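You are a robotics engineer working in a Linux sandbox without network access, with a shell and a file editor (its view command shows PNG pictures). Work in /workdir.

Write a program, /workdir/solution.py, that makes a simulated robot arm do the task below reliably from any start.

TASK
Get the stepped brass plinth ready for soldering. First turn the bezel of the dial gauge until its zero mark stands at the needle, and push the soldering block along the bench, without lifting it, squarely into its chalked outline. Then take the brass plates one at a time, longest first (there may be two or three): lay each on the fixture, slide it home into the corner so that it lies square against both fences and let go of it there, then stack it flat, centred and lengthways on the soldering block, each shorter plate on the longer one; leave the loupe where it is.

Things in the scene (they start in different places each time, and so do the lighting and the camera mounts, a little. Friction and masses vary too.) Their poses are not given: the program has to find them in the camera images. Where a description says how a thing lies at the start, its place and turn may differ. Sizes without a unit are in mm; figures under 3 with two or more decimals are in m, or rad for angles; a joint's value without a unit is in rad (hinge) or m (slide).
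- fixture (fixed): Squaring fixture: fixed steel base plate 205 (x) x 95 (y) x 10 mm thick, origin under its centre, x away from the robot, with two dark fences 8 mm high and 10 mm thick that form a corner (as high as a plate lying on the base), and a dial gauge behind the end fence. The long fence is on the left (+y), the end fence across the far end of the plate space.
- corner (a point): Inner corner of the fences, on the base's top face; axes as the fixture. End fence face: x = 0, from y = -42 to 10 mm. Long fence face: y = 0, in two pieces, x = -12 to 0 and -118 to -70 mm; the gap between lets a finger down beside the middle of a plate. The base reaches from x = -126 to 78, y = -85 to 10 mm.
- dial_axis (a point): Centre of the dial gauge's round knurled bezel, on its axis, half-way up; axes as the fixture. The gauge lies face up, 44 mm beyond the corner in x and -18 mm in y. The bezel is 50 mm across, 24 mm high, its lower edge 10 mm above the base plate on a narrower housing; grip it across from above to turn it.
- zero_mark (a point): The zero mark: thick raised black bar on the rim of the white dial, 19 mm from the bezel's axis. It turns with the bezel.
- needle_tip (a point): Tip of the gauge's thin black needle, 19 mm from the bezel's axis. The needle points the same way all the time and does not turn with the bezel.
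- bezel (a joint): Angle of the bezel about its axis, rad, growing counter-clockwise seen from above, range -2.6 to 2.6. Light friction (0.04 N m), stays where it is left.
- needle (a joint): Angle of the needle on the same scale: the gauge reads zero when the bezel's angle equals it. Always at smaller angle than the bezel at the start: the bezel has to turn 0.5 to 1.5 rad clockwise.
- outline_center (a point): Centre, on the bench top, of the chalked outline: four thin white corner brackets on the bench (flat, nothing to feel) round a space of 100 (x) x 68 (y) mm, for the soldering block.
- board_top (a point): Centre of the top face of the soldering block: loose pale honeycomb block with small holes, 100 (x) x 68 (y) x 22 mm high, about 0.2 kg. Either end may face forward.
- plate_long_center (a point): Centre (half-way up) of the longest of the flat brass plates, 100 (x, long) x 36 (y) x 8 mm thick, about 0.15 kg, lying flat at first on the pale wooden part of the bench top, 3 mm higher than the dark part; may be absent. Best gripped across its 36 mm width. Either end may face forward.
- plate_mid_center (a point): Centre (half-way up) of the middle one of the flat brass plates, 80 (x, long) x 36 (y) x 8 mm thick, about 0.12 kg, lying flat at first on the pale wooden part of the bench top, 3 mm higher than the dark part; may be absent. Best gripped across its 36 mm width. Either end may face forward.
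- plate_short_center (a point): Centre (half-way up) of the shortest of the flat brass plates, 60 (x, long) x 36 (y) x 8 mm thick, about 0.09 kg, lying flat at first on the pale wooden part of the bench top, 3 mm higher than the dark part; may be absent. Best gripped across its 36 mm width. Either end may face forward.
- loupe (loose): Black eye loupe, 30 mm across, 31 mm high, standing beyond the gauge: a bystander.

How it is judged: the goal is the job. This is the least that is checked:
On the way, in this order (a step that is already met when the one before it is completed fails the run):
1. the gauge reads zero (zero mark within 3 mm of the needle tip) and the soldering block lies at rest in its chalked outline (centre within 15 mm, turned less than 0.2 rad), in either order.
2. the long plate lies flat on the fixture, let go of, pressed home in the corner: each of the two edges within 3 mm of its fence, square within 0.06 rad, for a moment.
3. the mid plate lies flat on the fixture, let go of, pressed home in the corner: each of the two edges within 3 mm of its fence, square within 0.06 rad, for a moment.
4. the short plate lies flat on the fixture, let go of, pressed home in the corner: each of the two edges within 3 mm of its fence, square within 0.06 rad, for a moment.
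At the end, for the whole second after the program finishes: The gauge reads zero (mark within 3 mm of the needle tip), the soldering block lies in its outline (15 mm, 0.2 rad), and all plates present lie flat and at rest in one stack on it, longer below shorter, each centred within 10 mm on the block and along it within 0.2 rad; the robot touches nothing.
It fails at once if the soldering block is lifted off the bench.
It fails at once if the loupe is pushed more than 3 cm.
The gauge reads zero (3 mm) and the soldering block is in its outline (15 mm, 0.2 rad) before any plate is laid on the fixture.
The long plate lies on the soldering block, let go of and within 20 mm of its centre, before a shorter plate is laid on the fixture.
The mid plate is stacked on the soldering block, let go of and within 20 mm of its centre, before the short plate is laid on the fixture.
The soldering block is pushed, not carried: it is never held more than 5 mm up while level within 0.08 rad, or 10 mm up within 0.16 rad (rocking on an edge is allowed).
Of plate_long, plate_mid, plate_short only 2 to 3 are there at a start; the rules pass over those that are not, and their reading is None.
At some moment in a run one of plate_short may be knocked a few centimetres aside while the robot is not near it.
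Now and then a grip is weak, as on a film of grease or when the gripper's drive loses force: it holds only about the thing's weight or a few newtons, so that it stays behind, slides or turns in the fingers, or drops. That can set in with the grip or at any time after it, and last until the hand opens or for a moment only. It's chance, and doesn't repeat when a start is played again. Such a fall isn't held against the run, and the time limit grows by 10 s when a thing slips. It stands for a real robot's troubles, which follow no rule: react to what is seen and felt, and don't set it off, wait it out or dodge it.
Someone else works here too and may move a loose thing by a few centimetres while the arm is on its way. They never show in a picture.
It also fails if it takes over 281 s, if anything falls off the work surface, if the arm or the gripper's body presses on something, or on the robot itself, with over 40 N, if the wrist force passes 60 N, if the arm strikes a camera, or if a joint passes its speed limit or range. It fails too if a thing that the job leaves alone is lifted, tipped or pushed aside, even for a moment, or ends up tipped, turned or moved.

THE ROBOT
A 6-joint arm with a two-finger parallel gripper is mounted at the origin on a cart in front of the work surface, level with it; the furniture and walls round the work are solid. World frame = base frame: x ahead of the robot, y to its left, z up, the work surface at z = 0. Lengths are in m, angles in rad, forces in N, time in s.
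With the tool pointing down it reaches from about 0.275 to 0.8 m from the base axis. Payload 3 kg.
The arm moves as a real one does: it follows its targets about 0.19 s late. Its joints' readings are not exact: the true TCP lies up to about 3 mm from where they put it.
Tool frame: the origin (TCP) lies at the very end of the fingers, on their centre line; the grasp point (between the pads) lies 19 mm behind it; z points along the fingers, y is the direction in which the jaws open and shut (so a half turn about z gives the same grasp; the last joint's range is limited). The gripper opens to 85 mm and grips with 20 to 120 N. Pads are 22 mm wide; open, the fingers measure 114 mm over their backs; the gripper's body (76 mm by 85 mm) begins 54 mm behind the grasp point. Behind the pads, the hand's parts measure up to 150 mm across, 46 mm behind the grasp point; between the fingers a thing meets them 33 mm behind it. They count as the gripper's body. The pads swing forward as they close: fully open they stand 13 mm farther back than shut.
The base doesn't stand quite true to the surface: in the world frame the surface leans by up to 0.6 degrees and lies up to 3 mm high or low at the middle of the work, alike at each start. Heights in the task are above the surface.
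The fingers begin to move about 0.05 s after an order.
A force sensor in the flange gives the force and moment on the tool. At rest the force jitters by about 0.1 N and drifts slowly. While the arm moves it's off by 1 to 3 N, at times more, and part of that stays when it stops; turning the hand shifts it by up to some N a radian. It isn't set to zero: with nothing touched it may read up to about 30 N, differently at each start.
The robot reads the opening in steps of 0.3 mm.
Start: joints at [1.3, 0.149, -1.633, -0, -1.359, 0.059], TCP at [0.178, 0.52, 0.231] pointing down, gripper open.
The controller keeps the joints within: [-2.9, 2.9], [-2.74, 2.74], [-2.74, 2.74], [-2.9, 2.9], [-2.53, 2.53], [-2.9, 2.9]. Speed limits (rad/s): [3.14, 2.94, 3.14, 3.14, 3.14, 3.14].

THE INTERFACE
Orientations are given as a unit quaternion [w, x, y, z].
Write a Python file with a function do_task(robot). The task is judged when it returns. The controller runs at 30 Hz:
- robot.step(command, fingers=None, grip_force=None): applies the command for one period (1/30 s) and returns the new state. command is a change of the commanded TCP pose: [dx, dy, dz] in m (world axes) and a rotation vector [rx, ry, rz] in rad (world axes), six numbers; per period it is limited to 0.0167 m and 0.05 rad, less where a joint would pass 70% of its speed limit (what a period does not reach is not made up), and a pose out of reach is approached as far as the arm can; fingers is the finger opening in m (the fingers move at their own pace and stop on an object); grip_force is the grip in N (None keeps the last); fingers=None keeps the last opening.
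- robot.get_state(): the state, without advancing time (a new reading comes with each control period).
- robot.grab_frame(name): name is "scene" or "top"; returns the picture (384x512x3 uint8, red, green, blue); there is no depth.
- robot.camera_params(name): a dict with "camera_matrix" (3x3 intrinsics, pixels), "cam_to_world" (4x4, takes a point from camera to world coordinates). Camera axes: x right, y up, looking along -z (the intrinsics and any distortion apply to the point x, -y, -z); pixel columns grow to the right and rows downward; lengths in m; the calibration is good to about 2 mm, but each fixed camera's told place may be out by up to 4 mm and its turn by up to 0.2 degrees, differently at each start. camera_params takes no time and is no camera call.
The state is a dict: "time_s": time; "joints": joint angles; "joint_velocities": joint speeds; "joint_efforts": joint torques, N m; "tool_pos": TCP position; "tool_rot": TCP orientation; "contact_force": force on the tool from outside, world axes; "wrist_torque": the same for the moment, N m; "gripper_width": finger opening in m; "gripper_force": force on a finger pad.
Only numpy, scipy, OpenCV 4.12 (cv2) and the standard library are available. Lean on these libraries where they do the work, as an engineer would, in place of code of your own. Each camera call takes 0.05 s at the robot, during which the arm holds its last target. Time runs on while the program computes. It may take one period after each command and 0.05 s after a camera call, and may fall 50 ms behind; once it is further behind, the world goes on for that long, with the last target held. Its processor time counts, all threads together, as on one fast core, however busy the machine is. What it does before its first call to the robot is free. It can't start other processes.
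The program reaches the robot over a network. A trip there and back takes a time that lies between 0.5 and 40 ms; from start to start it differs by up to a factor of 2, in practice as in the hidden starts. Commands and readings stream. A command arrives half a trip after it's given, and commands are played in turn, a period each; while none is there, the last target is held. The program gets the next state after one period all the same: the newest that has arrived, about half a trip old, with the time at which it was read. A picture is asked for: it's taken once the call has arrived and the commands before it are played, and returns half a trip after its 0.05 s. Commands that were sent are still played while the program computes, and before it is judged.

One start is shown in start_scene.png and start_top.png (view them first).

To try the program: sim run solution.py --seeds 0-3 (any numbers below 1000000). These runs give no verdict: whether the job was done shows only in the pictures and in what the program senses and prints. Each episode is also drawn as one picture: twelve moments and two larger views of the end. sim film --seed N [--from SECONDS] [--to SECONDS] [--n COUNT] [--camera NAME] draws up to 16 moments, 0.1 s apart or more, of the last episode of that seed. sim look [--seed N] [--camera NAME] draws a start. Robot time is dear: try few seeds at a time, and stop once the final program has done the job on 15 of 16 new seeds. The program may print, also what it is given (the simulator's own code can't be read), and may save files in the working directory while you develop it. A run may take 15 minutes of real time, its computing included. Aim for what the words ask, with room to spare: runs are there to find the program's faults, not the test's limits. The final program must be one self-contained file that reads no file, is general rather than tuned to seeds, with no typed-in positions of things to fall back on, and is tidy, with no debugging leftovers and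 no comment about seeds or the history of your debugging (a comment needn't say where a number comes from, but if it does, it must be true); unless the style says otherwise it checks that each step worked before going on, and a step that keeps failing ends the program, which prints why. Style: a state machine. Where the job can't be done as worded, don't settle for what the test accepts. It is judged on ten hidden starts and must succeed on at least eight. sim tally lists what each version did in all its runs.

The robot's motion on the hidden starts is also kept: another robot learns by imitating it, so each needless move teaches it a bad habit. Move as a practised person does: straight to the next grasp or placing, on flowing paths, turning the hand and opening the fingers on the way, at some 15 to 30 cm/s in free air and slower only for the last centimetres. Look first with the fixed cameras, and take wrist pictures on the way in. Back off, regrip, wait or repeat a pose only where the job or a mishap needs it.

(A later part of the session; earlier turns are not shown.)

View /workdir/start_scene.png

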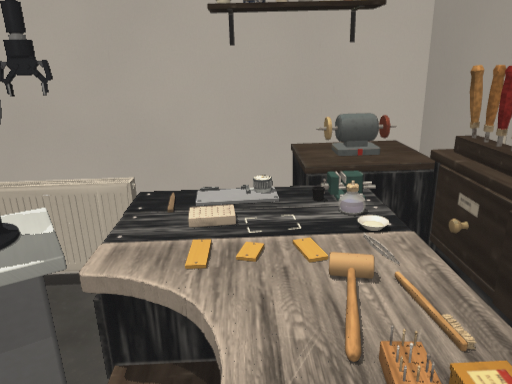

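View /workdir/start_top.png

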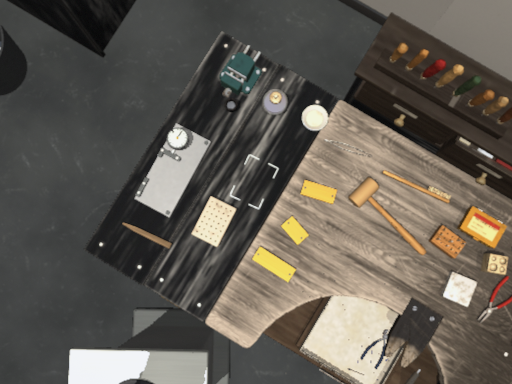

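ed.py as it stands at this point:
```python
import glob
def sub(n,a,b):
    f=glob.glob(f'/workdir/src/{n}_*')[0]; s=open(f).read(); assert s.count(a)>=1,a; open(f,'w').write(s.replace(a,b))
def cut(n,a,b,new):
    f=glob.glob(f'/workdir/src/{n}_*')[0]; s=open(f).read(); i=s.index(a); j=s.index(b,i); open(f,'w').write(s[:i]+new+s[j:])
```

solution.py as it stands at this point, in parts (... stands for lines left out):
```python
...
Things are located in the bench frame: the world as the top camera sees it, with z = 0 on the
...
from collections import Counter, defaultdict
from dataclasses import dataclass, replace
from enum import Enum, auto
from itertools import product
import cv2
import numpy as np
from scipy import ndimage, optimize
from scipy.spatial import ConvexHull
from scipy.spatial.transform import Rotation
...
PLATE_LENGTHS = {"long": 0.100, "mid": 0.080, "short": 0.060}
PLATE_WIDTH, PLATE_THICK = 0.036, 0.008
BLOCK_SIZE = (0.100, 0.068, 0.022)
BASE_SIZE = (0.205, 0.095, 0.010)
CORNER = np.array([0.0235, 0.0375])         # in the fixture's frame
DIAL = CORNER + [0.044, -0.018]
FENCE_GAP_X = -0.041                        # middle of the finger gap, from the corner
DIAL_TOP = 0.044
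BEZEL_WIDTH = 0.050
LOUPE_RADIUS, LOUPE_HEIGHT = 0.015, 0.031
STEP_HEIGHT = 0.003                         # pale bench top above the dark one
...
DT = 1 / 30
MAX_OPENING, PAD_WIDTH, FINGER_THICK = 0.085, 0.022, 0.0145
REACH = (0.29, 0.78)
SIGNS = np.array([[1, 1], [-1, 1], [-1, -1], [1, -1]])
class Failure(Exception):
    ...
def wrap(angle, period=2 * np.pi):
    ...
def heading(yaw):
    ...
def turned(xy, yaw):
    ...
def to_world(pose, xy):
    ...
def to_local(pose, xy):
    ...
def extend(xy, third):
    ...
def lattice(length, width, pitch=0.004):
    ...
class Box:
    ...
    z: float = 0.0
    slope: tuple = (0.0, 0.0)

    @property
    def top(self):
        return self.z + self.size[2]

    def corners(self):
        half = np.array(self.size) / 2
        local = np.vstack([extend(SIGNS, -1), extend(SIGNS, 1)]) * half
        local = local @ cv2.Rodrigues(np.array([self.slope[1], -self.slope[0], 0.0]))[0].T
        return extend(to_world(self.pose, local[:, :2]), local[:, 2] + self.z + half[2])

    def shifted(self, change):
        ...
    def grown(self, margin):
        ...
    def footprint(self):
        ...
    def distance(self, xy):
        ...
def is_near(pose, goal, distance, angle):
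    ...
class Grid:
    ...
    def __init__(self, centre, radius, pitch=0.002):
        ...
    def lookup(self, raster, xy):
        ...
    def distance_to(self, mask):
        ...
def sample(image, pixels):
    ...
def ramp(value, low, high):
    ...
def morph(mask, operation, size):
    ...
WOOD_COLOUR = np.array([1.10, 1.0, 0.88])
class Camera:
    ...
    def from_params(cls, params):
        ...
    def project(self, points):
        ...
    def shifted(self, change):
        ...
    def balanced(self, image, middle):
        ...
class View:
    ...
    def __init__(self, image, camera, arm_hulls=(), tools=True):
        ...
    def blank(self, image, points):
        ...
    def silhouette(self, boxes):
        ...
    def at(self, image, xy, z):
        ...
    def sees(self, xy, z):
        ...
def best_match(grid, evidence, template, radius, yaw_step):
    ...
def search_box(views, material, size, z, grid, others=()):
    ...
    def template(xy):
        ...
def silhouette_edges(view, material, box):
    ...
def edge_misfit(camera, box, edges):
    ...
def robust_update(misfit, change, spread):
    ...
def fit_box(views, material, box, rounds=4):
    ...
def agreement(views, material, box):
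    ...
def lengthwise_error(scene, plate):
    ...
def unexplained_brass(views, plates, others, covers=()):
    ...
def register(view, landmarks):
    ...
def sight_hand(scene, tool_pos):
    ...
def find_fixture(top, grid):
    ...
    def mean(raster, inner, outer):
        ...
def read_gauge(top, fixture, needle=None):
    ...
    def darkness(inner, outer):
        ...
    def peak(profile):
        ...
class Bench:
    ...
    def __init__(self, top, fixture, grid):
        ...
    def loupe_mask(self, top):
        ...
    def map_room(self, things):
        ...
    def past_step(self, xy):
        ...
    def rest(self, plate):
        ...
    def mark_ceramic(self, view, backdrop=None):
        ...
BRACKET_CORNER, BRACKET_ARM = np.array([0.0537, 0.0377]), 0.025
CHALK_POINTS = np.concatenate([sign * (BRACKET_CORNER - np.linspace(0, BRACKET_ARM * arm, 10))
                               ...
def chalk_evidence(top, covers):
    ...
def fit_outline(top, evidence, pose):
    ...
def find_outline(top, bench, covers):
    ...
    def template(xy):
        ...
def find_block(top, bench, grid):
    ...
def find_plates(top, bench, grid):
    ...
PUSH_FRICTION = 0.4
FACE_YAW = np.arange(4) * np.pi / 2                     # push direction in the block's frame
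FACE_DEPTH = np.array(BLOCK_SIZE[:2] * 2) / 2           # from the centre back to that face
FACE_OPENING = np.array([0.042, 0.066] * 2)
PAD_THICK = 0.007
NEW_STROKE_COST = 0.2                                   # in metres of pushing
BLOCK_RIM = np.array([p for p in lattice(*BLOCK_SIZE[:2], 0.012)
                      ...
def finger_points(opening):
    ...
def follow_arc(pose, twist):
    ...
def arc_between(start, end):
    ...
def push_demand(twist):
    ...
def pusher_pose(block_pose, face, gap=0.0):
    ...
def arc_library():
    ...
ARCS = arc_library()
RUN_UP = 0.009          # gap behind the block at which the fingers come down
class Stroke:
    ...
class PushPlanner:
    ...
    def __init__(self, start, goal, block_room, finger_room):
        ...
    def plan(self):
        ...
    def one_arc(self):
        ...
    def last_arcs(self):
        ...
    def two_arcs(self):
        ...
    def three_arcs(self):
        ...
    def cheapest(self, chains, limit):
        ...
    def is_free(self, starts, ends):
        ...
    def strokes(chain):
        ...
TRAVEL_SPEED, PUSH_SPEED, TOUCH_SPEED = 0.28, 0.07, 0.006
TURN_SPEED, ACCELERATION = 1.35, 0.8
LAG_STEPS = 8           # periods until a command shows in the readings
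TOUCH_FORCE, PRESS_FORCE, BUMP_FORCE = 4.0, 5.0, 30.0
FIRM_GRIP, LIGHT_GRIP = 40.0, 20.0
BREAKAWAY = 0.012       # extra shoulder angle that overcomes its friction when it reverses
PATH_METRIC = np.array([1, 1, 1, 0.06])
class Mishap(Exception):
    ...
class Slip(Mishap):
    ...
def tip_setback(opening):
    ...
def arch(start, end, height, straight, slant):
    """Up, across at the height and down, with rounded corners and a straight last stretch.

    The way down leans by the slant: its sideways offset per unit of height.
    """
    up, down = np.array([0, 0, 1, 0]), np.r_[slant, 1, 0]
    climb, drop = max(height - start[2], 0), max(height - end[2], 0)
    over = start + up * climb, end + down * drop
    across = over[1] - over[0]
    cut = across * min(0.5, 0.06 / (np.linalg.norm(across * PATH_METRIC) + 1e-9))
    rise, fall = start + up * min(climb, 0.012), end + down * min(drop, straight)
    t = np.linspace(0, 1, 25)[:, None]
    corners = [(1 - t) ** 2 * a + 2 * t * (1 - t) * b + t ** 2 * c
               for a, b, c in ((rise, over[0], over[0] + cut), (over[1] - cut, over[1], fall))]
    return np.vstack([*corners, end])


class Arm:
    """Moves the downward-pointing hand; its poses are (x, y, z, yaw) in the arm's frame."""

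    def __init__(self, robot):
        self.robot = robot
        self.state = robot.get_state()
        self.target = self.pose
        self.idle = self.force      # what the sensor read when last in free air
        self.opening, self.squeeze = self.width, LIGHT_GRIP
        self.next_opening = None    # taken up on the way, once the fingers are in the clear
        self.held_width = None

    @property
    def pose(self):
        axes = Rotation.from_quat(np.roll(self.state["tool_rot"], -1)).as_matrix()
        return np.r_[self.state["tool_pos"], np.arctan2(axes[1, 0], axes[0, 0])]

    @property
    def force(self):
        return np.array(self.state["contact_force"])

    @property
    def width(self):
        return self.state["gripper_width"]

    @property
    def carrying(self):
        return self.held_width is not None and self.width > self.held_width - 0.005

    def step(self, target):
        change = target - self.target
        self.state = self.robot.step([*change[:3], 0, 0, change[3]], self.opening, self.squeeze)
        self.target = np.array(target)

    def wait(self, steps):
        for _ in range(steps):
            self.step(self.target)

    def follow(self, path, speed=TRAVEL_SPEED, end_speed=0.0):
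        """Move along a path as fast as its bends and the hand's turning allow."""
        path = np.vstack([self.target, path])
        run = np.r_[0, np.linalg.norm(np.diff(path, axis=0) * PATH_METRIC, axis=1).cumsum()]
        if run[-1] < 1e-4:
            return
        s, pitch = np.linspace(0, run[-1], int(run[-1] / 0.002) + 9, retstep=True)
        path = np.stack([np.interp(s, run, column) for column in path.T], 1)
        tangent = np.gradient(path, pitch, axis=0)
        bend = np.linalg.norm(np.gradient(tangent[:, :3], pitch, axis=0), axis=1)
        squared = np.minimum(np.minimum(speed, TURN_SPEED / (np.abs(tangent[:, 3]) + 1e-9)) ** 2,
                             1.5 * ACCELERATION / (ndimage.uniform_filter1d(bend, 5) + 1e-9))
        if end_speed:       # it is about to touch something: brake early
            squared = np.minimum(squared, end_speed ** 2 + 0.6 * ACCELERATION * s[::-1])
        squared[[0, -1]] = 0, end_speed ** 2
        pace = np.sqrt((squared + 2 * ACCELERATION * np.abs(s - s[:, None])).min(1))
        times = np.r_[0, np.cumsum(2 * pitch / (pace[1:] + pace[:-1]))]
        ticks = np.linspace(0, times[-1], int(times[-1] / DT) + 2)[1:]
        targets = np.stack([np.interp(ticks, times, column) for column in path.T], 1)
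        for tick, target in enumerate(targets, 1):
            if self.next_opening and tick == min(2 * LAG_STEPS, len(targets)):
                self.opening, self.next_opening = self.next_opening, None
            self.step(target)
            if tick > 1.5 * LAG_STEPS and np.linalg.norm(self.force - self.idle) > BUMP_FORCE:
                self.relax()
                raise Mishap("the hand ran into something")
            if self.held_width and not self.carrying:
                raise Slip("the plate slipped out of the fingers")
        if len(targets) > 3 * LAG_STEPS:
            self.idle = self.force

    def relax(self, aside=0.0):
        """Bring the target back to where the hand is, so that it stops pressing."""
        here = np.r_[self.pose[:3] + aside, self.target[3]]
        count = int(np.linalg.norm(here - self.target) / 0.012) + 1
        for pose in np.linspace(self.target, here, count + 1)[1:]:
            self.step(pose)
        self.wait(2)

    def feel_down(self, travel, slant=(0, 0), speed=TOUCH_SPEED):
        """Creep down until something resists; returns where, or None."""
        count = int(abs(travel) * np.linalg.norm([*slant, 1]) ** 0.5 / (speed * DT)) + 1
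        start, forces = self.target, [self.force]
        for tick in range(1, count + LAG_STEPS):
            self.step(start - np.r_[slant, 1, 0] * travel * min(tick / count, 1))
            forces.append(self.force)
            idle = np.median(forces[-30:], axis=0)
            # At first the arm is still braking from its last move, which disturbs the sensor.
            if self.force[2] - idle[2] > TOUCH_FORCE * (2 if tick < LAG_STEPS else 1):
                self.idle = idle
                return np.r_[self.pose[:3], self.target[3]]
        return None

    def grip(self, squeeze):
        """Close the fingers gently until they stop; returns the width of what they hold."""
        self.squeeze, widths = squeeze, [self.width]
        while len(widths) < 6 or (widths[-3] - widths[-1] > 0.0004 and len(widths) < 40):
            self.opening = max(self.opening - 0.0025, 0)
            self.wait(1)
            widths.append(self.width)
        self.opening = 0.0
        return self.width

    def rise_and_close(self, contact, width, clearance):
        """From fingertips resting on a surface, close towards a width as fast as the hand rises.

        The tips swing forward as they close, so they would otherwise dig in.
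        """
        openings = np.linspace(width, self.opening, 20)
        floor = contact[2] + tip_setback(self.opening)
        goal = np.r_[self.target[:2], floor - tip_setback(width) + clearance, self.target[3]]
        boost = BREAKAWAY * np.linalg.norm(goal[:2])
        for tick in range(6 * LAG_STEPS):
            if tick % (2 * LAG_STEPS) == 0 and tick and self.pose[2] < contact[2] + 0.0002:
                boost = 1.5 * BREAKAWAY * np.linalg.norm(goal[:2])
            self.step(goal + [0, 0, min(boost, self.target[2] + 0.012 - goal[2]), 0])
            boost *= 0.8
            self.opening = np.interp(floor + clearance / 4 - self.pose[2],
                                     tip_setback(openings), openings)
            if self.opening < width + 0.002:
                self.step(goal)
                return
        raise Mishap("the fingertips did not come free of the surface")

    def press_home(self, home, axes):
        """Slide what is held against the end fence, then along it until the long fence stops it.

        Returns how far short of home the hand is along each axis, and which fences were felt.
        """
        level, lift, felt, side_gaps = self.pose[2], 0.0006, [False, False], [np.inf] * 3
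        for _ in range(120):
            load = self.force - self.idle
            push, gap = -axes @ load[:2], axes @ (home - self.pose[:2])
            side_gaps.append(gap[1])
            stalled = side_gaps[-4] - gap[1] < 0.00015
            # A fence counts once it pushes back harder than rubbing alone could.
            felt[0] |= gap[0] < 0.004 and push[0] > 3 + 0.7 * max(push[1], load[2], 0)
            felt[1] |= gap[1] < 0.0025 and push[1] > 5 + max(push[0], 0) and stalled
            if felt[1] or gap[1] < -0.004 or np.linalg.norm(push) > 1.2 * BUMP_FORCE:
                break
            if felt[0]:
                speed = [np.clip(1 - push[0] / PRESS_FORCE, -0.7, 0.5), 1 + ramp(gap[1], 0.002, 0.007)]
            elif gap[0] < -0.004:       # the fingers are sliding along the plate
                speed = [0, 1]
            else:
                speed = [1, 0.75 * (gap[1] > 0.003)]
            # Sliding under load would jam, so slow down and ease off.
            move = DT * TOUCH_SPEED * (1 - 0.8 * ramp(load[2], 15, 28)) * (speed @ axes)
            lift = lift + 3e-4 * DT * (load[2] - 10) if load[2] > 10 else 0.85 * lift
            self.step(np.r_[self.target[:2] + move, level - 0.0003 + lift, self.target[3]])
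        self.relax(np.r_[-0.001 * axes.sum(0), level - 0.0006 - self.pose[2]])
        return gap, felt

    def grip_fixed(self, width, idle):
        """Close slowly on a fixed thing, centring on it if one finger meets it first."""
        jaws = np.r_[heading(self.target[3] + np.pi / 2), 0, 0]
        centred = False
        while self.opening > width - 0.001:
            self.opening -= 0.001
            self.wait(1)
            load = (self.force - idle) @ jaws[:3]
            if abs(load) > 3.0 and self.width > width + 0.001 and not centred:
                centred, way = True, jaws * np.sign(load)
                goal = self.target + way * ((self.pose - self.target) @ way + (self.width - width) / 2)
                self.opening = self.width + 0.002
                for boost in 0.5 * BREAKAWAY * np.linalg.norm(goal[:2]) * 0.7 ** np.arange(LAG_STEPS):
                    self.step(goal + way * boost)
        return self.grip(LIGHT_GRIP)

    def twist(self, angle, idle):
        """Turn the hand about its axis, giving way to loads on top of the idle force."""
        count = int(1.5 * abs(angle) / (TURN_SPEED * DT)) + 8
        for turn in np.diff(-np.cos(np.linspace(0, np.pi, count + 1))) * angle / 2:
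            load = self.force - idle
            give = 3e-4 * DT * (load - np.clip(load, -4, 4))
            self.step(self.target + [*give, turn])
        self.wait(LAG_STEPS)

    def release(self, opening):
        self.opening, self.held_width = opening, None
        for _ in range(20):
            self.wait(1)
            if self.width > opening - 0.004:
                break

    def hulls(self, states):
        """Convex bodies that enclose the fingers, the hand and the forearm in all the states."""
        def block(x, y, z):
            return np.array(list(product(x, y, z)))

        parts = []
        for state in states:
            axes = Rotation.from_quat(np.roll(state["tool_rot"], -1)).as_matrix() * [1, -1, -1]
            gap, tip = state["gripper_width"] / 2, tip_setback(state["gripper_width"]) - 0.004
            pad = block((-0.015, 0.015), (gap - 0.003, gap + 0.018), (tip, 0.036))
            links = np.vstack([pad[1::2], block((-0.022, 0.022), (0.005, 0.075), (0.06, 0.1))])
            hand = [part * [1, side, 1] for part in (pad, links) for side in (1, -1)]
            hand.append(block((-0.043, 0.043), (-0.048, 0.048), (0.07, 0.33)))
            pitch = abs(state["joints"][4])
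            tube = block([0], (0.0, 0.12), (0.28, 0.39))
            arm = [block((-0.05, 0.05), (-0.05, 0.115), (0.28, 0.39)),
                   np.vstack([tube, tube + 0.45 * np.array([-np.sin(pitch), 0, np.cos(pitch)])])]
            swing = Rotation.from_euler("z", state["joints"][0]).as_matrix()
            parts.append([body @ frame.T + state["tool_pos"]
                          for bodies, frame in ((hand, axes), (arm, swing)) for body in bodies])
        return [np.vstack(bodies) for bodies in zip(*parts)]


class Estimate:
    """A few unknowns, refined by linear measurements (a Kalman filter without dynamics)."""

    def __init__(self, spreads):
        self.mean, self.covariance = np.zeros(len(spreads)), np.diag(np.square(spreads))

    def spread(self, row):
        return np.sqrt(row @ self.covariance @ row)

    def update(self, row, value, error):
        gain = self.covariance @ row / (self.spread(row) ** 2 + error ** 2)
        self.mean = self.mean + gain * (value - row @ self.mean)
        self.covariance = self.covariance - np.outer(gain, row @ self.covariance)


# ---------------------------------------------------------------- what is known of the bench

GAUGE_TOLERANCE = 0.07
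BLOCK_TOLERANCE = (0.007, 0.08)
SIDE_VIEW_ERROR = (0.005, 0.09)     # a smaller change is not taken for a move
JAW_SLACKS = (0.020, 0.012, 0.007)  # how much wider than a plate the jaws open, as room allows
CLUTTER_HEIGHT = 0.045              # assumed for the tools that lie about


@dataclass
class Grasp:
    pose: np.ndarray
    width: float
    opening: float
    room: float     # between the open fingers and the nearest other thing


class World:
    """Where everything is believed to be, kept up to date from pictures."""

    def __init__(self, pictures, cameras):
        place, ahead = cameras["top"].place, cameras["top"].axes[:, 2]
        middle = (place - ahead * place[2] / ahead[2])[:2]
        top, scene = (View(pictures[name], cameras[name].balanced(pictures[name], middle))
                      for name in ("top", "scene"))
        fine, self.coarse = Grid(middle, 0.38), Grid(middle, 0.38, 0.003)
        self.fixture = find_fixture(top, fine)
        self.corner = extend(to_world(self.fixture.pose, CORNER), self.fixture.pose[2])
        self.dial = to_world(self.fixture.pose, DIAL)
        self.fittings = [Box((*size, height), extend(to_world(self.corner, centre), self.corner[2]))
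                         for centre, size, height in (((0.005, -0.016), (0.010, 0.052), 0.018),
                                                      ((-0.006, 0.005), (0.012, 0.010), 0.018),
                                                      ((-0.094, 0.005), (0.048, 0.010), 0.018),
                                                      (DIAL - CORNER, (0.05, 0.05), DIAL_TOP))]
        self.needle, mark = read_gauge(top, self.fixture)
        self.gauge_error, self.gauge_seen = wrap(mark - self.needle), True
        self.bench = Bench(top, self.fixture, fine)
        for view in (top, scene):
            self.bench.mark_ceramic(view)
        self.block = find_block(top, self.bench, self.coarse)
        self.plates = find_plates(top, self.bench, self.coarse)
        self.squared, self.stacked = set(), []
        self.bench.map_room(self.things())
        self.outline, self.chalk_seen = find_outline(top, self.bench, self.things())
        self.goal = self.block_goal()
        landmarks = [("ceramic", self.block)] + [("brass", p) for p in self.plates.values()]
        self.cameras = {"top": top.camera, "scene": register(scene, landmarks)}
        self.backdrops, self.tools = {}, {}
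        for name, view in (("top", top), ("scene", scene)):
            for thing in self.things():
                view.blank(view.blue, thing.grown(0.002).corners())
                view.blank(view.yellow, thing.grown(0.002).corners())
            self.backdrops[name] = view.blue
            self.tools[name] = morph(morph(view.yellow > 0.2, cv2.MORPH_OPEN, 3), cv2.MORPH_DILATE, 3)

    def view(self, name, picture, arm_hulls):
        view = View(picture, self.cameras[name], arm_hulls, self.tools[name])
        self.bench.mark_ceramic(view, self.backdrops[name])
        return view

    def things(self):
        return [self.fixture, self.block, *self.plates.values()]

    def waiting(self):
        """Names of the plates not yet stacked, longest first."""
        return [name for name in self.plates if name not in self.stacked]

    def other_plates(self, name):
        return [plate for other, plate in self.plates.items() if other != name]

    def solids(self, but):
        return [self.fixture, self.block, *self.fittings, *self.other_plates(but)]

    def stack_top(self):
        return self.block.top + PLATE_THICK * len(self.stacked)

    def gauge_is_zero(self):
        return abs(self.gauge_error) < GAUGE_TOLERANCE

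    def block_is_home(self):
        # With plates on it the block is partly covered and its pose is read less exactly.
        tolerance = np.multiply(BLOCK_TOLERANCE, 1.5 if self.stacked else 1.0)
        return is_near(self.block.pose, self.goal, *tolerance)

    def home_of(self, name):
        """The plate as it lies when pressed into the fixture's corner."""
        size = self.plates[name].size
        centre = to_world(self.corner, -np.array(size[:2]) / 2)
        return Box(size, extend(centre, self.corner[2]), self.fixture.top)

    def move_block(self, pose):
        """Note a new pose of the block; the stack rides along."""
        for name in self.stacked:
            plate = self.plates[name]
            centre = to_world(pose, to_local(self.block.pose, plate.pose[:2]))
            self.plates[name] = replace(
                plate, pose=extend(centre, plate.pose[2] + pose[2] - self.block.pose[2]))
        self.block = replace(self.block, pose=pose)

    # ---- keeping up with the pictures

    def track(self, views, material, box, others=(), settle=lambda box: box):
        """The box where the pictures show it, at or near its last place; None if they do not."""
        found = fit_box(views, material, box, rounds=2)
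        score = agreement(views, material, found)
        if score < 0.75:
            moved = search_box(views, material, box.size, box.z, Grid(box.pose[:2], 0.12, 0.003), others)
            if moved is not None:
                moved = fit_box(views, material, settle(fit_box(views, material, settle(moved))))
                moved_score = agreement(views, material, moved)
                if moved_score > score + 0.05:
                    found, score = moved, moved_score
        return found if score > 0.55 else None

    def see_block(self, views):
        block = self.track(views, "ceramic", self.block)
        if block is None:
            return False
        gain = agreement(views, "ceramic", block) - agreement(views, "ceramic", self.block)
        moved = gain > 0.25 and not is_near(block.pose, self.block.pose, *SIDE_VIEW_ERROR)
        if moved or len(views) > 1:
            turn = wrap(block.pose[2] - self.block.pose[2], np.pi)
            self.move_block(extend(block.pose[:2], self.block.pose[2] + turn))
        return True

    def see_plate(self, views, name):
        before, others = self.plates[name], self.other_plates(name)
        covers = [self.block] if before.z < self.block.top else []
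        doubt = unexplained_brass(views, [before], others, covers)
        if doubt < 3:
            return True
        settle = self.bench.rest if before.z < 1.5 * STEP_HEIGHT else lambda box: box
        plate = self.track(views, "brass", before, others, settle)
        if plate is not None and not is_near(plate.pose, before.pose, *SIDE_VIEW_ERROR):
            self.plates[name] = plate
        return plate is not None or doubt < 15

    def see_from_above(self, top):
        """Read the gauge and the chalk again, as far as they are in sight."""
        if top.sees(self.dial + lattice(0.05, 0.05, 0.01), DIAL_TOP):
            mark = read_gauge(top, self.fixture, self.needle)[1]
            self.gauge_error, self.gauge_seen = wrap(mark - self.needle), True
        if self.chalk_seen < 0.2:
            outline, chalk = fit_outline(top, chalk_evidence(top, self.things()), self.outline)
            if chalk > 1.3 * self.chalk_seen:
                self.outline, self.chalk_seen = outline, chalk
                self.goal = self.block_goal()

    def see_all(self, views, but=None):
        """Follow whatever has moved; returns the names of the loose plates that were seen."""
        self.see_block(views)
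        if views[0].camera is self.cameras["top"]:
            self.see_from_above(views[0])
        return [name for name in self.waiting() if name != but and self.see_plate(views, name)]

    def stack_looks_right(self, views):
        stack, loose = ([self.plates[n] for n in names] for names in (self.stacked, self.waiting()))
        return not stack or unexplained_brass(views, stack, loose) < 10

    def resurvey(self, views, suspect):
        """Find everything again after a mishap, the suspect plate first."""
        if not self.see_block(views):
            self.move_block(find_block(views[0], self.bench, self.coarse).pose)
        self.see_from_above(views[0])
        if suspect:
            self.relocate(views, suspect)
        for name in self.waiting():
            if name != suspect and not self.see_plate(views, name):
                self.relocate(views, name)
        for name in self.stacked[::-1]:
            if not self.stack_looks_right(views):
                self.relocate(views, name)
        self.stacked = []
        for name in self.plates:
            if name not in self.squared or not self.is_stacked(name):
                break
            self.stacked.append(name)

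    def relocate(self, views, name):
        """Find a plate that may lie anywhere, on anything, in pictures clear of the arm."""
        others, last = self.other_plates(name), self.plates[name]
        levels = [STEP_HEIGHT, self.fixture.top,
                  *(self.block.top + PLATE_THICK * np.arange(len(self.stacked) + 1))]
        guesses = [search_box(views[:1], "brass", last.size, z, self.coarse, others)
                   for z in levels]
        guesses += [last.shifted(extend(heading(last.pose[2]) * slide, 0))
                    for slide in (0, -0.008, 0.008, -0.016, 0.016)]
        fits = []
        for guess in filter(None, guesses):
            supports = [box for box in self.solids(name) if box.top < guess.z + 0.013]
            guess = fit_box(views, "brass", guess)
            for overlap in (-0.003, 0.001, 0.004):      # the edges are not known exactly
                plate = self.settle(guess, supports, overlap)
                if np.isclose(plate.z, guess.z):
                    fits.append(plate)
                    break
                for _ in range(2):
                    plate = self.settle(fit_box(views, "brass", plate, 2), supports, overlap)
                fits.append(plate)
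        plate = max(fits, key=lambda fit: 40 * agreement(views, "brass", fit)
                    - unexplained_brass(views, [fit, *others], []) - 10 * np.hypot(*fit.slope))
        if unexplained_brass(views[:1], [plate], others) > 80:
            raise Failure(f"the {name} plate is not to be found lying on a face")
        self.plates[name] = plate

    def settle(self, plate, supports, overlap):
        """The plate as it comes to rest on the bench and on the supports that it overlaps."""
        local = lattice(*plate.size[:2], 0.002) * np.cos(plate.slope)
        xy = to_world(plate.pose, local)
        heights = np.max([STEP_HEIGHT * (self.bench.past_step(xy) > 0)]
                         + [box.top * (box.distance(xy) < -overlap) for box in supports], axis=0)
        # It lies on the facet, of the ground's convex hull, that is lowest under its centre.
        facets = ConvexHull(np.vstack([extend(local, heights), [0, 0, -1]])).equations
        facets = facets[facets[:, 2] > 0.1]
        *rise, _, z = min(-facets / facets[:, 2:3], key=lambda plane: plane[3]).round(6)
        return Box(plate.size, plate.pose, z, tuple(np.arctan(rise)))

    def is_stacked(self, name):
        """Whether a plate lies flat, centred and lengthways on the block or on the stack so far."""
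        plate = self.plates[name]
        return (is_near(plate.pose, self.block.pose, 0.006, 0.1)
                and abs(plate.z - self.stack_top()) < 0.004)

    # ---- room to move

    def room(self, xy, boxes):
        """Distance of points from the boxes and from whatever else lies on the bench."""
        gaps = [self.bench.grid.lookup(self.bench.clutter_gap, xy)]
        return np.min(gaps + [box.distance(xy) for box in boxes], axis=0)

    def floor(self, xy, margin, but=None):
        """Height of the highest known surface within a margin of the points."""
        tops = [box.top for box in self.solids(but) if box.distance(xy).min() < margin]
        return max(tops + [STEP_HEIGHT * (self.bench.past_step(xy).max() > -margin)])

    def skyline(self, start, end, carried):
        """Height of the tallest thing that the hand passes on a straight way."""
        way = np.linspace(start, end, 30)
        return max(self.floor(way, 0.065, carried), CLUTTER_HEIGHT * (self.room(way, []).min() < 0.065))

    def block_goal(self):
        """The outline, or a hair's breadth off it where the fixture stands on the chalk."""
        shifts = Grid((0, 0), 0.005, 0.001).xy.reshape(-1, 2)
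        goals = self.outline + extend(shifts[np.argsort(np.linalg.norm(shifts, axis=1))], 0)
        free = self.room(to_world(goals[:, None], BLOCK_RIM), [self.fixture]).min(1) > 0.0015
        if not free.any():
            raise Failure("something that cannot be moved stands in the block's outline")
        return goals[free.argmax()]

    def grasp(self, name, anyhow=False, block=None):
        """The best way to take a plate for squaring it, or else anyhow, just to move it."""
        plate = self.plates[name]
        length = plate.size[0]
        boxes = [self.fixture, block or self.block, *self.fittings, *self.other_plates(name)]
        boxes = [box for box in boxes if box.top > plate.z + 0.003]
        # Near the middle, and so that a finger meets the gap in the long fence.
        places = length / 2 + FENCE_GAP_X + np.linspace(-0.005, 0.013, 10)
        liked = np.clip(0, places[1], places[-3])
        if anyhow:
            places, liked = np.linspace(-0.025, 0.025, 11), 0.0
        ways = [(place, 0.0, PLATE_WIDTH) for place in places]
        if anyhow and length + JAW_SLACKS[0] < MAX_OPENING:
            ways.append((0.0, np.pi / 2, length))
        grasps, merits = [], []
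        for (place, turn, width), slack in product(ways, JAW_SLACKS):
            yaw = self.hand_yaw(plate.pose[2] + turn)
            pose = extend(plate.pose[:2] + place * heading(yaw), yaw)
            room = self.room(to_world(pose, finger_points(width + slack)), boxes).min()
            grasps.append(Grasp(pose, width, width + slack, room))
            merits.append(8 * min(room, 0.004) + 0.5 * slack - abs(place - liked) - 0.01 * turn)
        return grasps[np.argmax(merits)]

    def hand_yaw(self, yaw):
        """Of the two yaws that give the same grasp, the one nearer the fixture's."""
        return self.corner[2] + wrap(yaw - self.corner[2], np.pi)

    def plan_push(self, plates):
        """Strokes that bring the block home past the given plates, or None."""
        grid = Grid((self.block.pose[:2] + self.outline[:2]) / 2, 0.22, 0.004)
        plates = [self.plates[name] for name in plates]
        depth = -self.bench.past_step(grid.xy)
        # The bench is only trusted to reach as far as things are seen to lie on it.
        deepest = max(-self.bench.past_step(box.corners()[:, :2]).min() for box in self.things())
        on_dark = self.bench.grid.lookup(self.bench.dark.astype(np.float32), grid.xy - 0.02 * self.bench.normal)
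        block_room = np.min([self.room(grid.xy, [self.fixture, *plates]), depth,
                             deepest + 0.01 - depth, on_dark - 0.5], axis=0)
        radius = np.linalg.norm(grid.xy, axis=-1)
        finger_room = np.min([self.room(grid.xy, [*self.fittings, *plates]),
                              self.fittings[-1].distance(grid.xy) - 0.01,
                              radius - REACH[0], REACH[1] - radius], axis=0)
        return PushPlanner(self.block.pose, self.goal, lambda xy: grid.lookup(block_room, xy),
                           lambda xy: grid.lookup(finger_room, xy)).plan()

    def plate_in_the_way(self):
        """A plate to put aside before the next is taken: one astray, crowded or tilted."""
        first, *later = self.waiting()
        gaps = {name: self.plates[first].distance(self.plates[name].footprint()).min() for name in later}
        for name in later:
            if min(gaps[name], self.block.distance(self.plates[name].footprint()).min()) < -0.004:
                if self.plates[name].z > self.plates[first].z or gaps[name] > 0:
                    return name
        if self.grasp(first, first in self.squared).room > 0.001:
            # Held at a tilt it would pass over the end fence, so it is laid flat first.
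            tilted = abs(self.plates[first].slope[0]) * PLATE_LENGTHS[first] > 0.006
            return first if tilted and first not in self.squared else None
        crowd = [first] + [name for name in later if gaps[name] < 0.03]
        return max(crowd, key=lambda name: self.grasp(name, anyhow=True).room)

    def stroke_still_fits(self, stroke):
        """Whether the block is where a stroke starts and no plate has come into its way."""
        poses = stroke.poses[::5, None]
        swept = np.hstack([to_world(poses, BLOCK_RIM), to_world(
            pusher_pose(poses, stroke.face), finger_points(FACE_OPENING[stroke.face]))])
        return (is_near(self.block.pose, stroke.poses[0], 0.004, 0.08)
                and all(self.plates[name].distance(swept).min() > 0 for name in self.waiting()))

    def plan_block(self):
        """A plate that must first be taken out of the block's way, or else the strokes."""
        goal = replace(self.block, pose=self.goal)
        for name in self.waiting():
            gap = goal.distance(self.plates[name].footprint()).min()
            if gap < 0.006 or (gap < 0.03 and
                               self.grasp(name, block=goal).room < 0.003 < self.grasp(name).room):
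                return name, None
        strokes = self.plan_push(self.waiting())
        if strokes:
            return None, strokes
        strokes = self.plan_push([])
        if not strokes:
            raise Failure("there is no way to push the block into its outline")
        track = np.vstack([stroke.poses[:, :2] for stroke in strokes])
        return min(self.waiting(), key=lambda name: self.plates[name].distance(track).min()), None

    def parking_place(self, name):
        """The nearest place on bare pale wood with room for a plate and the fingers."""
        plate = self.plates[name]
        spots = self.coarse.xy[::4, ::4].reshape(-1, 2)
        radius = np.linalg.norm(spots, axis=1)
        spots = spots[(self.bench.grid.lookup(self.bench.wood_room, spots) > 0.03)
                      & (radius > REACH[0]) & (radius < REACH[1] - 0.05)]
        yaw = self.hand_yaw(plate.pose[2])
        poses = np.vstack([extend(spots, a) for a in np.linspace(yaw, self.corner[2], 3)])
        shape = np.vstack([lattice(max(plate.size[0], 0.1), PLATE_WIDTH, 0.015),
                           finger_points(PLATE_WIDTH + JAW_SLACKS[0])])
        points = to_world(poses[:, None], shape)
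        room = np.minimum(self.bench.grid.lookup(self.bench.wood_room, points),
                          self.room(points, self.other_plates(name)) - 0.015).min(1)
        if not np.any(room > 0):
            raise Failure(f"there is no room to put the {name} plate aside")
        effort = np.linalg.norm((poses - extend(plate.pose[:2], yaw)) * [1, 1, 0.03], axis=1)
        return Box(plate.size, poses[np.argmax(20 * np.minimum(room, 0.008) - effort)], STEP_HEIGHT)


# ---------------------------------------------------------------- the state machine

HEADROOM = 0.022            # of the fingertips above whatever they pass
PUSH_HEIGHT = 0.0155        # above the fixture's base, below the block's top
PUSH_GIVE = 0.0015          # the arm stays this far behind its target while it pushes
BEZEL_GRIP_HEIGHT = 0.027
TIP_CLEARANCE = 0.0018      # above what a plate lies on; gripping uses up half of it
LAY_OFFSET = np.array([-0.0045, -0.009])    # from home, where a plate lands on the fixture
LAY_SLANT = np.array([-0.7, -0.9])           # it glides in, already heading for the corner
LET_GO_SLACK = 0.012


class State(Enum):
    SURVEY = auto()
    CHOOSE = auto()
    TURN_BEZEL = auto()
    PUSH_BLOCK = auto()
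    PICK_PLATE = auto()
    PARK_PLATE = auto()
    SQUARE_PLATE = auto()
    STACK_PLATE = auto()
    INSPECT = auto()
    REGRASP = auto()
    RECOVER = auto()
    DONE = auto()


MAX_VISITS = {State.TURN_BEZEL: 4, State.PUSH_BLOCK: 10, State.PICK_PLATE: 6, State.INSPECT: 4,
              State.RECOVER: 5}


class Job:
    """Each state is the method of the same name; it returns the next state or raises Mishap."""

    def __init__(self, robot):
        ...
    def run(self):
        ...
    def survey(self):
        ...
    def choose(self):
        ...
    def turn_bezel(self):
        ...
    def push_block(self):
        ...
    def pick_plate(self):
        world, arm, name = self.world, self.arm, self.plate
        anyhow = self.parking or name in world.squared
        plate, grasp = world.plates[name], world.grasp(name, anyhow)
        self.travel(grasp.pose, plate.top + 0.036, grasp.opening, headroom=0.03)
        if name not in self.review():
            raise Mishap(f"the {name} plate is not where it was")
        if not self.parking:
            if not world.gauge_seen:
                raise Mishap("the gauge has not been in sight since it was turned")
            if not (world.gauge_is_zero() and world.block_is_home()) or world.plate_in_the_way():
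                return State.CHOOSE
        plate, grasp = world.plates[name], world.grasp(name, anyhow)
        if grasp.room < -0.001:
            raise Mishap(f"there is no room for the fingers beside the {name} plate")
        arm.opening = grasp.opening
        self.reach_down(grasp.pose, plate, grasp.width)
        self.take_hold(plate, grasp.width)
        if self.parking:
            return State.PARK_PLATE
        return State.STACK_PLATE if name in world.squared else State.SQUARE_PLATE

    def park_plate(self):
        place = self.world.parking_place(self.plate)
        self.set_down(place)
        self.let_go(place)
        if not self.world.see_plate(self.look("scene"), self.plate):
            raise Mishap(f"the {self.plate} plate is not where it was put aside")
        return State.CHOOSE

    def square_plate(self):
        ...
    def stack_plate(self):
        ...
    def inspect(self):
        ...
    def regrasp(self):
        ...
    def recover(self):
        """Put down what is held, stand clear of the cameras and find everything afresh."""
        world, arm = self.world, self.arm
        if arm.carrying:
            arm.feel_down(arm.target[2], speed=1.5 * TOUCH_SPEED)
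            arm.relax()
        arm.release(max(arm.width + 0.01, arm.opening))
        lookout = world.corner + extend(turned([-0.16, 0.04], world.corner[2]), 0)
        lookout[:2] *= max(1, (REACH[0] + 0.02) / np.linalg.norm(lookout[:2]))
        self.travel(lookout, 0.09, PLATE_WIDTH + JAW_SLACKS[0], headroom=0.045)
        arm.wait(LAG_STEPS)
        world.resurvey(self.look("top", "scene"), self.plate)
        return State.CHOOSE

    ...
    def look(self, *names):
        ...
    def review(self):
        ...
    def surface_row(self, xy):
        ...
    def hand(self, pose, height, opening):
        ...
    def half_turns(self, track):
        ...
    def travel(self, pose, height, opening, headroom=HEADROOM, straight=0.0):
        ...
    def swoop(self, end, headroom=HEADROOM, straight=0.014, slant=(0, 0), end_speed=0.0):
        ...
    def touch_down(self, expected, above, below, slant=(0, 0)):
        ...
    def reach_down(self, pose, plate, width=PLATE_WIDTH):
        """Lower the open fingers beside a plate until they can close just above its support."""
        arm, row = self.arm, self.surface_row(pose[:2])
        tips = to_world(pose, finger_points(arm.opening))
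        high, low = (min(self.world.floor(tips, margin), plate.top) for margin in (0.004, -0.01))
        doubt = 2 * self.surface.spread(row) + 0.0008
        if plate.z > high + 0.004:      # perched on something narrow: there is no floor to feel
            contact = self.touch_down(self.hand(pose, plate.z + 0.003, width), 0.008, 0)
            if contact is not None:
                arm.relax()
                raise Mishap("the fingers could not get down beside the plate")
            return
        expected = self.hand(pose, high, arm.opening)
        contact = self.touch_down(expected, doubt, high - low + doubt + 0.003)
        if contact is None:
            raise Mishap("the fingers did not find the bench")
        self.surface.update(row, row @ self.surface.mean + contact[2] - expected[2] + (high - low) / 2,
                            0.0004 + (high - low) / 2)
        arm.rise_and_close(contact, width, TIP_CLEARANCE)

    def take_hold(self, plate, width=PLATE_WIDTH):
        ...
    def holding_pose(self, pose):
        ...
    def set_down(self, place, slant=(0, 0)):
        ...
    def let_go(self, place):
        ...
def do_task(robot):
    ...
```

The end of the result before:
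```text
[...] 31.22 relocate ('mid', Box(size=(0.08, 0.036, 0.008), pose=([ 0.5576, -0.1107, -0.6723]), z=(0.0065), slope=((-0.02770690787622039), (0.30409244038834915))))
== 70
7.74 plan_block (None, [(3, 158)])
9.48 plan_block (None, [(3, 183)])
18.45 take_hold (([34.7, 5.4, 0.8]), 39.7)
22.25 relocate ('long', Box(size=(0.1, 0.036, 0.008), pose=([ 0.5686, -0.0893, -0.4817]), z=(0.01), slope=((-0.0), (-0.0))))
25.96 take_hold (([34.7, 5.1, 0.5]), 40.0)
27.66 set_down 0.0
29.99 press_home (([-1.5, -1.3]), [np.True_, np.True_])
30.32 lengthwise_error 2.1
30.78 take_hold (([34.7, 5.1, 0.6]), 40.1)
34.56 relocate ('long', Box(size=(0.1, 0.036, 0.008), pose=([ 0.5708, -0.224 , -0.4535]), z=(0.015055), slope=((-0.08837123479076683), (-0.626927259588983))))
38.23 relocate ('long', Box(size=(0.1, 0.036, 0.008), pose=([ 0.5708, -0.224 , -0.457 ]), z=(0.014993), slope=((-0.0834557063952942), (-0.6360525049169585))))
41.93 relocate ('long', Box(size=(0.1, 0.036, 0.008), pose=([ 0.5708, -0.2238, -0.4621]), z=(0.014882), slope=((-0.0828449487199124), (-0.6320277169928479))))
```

```bash
cd /workdir && cat > pw.py <<'E'
import pickle,sys,numpy as np,cv2
T=[]
for a in sys.argv[1:]:
    s,t=a.split(','); d=pickle.load(open(f'data/s{s}.pkl','rb')); R=[]
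    for c in('top','scene'):
        n,im,s0,s1=min([p for p in d['P'] if p[0]==c],key=lambda p:abs(p[3]['time_s']-float(t))); x0,y0,h=(135,110,130) if c=='top' else (180,150,80)
        R.append(cv2.resize(im[y0:y0+h,x0:x0+160,::-1],None,fx=4,fy=4,interpolation=2))
    T.append(np.vstack(R))
cv2.imwrite('v1.png',np.hstack(T))
E
python3 pw.py 20,59.2 39,22.1 70,34.5
```

View /workdir/v1.png

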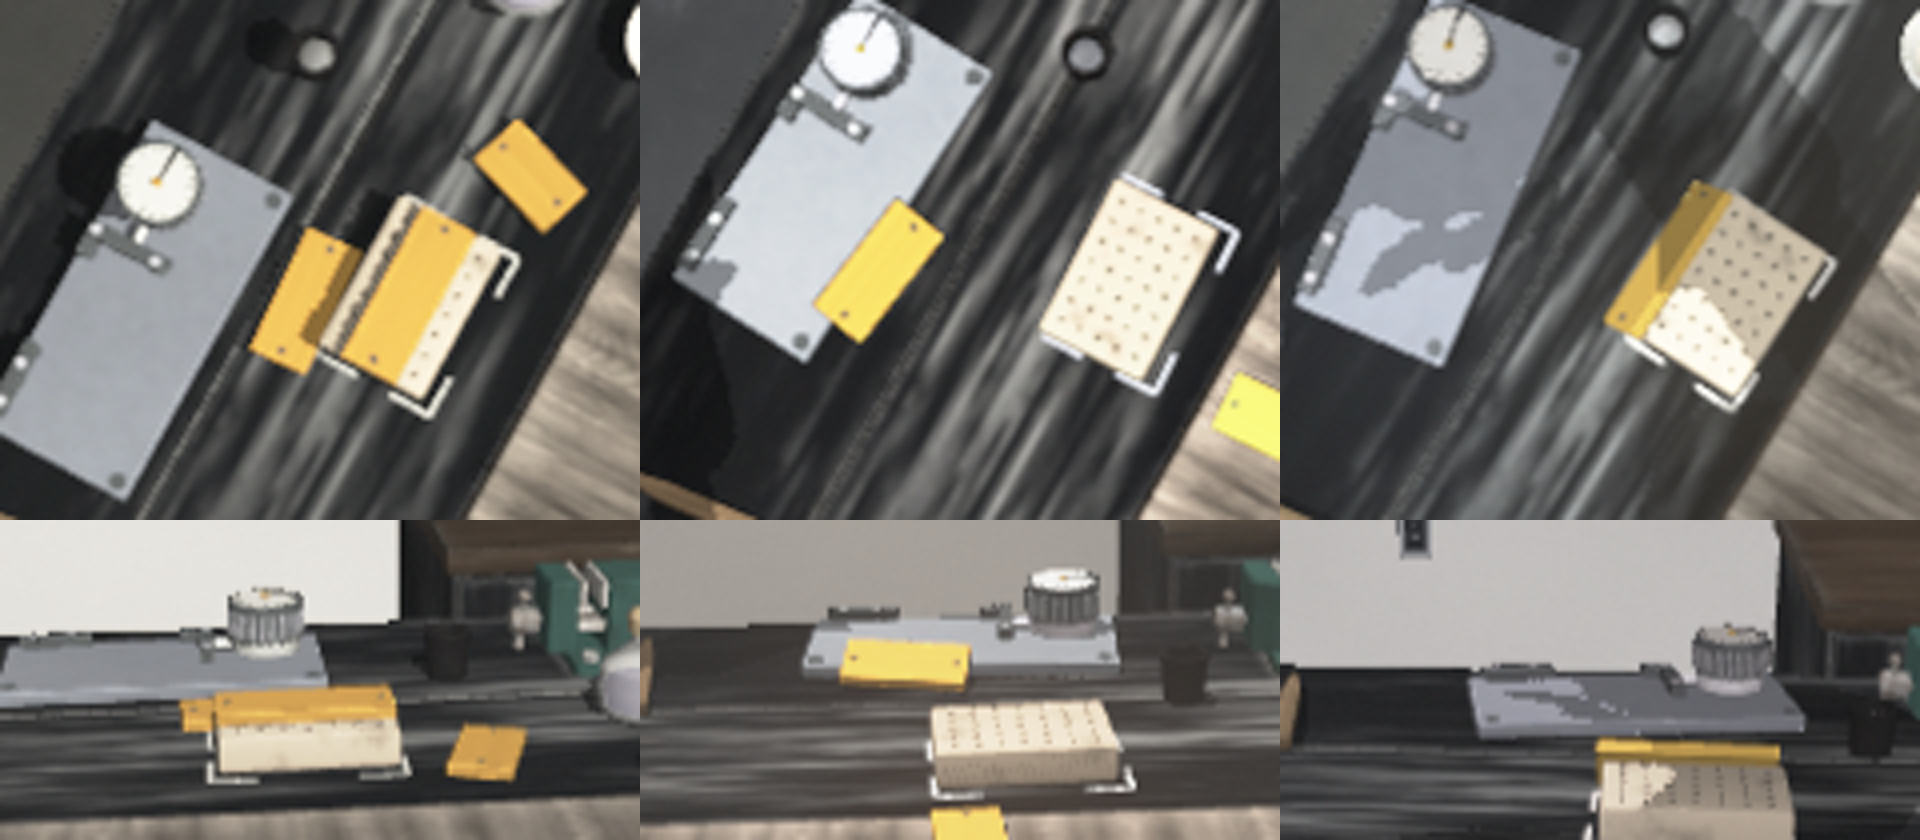

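```bash
cd /workdir && python3 - <<'E'
from ed import *
sub(1,'''    def corners(self):''','''    @property
    def low_edge(self):
        """Height of the lower long edge, half-way along."""
        return self.z - self.size[1] / 2 * abs(np.sin(self.slope[1]))

    def corners(self):''')
sub(5,"if box.top > plate.z + 0.003]","if box.top > plate.low_edge + 0.003]")
sub(5,'''    def hand_yaw(self, yaw):''','''    def plan_nudge(self, name):
        """Start and end pose of shut fingers that slide a hemmed-in plate out, end first."""
        plate = self.plates[name]
        length, lowest = plate.size[0], plate.corners()[:, 2].min()
        boxes = [box for box in self.solids(name) if box.top > lowest + 0.003]
        on_dark = self.bench.past_step(plate.pose[:2]) < 0
        ground = np.float32(self.bench.dark if on_dark else self.bench.wood_room > 0)
        body = to_world(plate.pose, lattice(length, PLATE_WIDTH, 0.01) * np.cos(plate.slope))
        jaws = to_world(plate.pose, finger_points(PLATE_WIDTH + JAW_SLACKS[0]) * [2.5, 1])
        tightest = min(self.room(body, boxes).min(), 0) - 0.003
        best_cost, best = np.inf, None
        for end, veer, aside in product((0, np.pi), np.linspace(-0.3, 0.3, 13),
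                                        np.linspace(-0.008, 0.008, 5)):
            yaw = plate.pose[2] + end
            behind = [-length / 2 - FINGER_THICK - RUN_UP, aside]
            start = extend(plate.pose[:2] + turned(behind, yaw), yaw + np.pi / 2)
            ways = np.arange(0, 0.2, 0.005)[:, None, None] * heading(yaw + veer)
            room = self.room(body + ways, boxes).min(1)
            passable = ((room > tightest) & (self.room(body + ways, []).min(1) > 0)
                        & (self.room(to_world(start, finger_points(0)) + ways, boxes).min(1) > 0.002)
                        & (self.bench.grid.lookup(ground, body + ways).mean(1) > 0.97))
            free = (room > 0) & (self.room(jaws + ways, boxes).min(1) > 0.002)
            for way in ways[np.minimum.accumulate(passable) & free][:1, 0]:
                cost = np.linalg.norm(way) + 0.2 * abs(veer) + 4 * abs(aside)
                if cost < best_cost:
                    best_cost, best = cost, np.array([start, start + extend(way, 0)])
        if best is None:
            raise Failure(f"the {name} plate can be neither gripped nor slid free")
        return best

    def hand_yaw(self, yaw):''')
sub(4,'''    def grip_fixed(self''','''    def skim(self, end):
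        """Push along just above a surface, holding the height against the joints' friction."""
        lift, gone = 0.0, 0.0
        start, way = self.target[:2], end[:2] - self.target[:2]
        while gone < np.linalg.norm(way):
            load = self.force - self.idle
            if np.linalg.norm(load[:2]) > 15 + max(load[2], 0) or np.linalg.norm(load) > BUMP_FORCE:
                self.relax()
                raise Mishap("the fingers were stopped on their way")
            gone += DT * np.interp(gone, [0.01, 0.03], [1.5 * TOUCH_SPEED, 0.6 * PUSH_SPEED])
            lift += DT * (2 * (end[2] - self.pose[2]) + 5e-4 * max(load[2] - TOUCH_FORCE, 0))
            self.step(np.r_[start + way * gone / np.linalg.norm(way), end[2] + lift, end[3]])

    def grip_fixed(self''')
sub(6,"    PARK_PLATE = auto()","    NUDGE_PLATE = auto()\n    PARK_PLATE = auto()")
cut(6,"MAX_VISITS = {","\n\nclass Job",'''MAX_VISITS = {State.TURN_BEZEL: 4, State.PUSH_BLOCK: 10, State.PICK_PLATE: 10,
              State.NUDGE_PLATE: 3, State.INSPECT: 4, State.RECOVER: 7}
''')
sub(6,'''        self.travel(grasp.pose, plate.top + 0.036''','''        if not grasp.fits:
            return State.NUDGE_PLATE
        self.travel(grasp.pose, plate.top + 0.036''')
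sub(6,'''        if grasp.room < -0.001:
            raise Mishap(f"there is no room for the fingers beside the {name} plate")
''','''        if not grasp.fits:
            return State.CHOOSE
''')
sub(5,'''nearest other thing

''','''nearest other thing

    @property
    def fits(self):
        return self.room > -0.001

''')
sub(6,'''    def park_plate(self):''','''    def nudge_plate(self):
        track = self.world.plan_nudge(self.plate)
        track[:, 2] += self.half_turns(track)
        lowest = self.world.plates[self.plate].corners()[:, 2].min()
        start, end = self.hand(track, lowest + TIP_CLEARANCE, 0.0)
        self.travel(track[0], self.world.floor(track[:1, :2], 0.04) + 0.012, 0.0)
        self.arm.wait(LAG_STEPS)
        self.touch_down(start, 0.004, 0)
        self.arm.skim(end)
        return State.RECOVER

    def park_plate(self):''')
sub(6,'''        if plate.z > high + 0.004:      # perched on something narrow: there is no floor to feel
            contact = self.touch_down(self.hand(pose, plate.z + 0.003, width), 0.008, 0)''','''        if plate.low_edge > high + 0.004:       # perched on something: there is no floor to feel
            contact = self.touch_down(self.hand(pose, plate.low_edge + 0.002, width), 0.008, 0)''')
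sub(4,"if self.next_opening and tick","if self.next_opening is not None and tick")
sub(6,"        arm.release(max(arm.width + 0.01, arm.opening))\n","        if arm.width > 0.01:\n            arm.release(max(arm.width + 0.01, arm.opening))\n        arm.held_width = None\n")
E
cat src/*.py > solution.py
cat > t8.py <<'E'
import pickle,time
exec(open('/workdir/solution.py').read())
np.set_printoptions(precision=4,suppress=True)
for s,nm in((20,'mid'),(39,'mid'),(70,'long')):
    d=pickle.load(open(f'data/s{s}.pkl','rb'))
    w=World({p[0]:p[1] for p in d['P'][:2]},{n:Camera.from_params(c) for n,c in d['cams'].items()})
    w.block=Box(*d['block']); w.plates={n:Box(*p) for n,p in d['plates'].items()}
    t=time.process_time(); r=w.plan_nudge(nm); print(s,to_local(w.plates[nm].pose,r[:,:2]).ravel(),time.process_time()-t)
E
python3 t8.py
```

```text
20 [ 0.0635  0.     -0.0111 -0.0075] 0.26522289600000004
39 [ 0.0635 -0.004  -0.0509 -0.0155] 0.250889645
70 [ 0.0735 -0.     -0.0061  0.008 ] 0.3151685740000003
```

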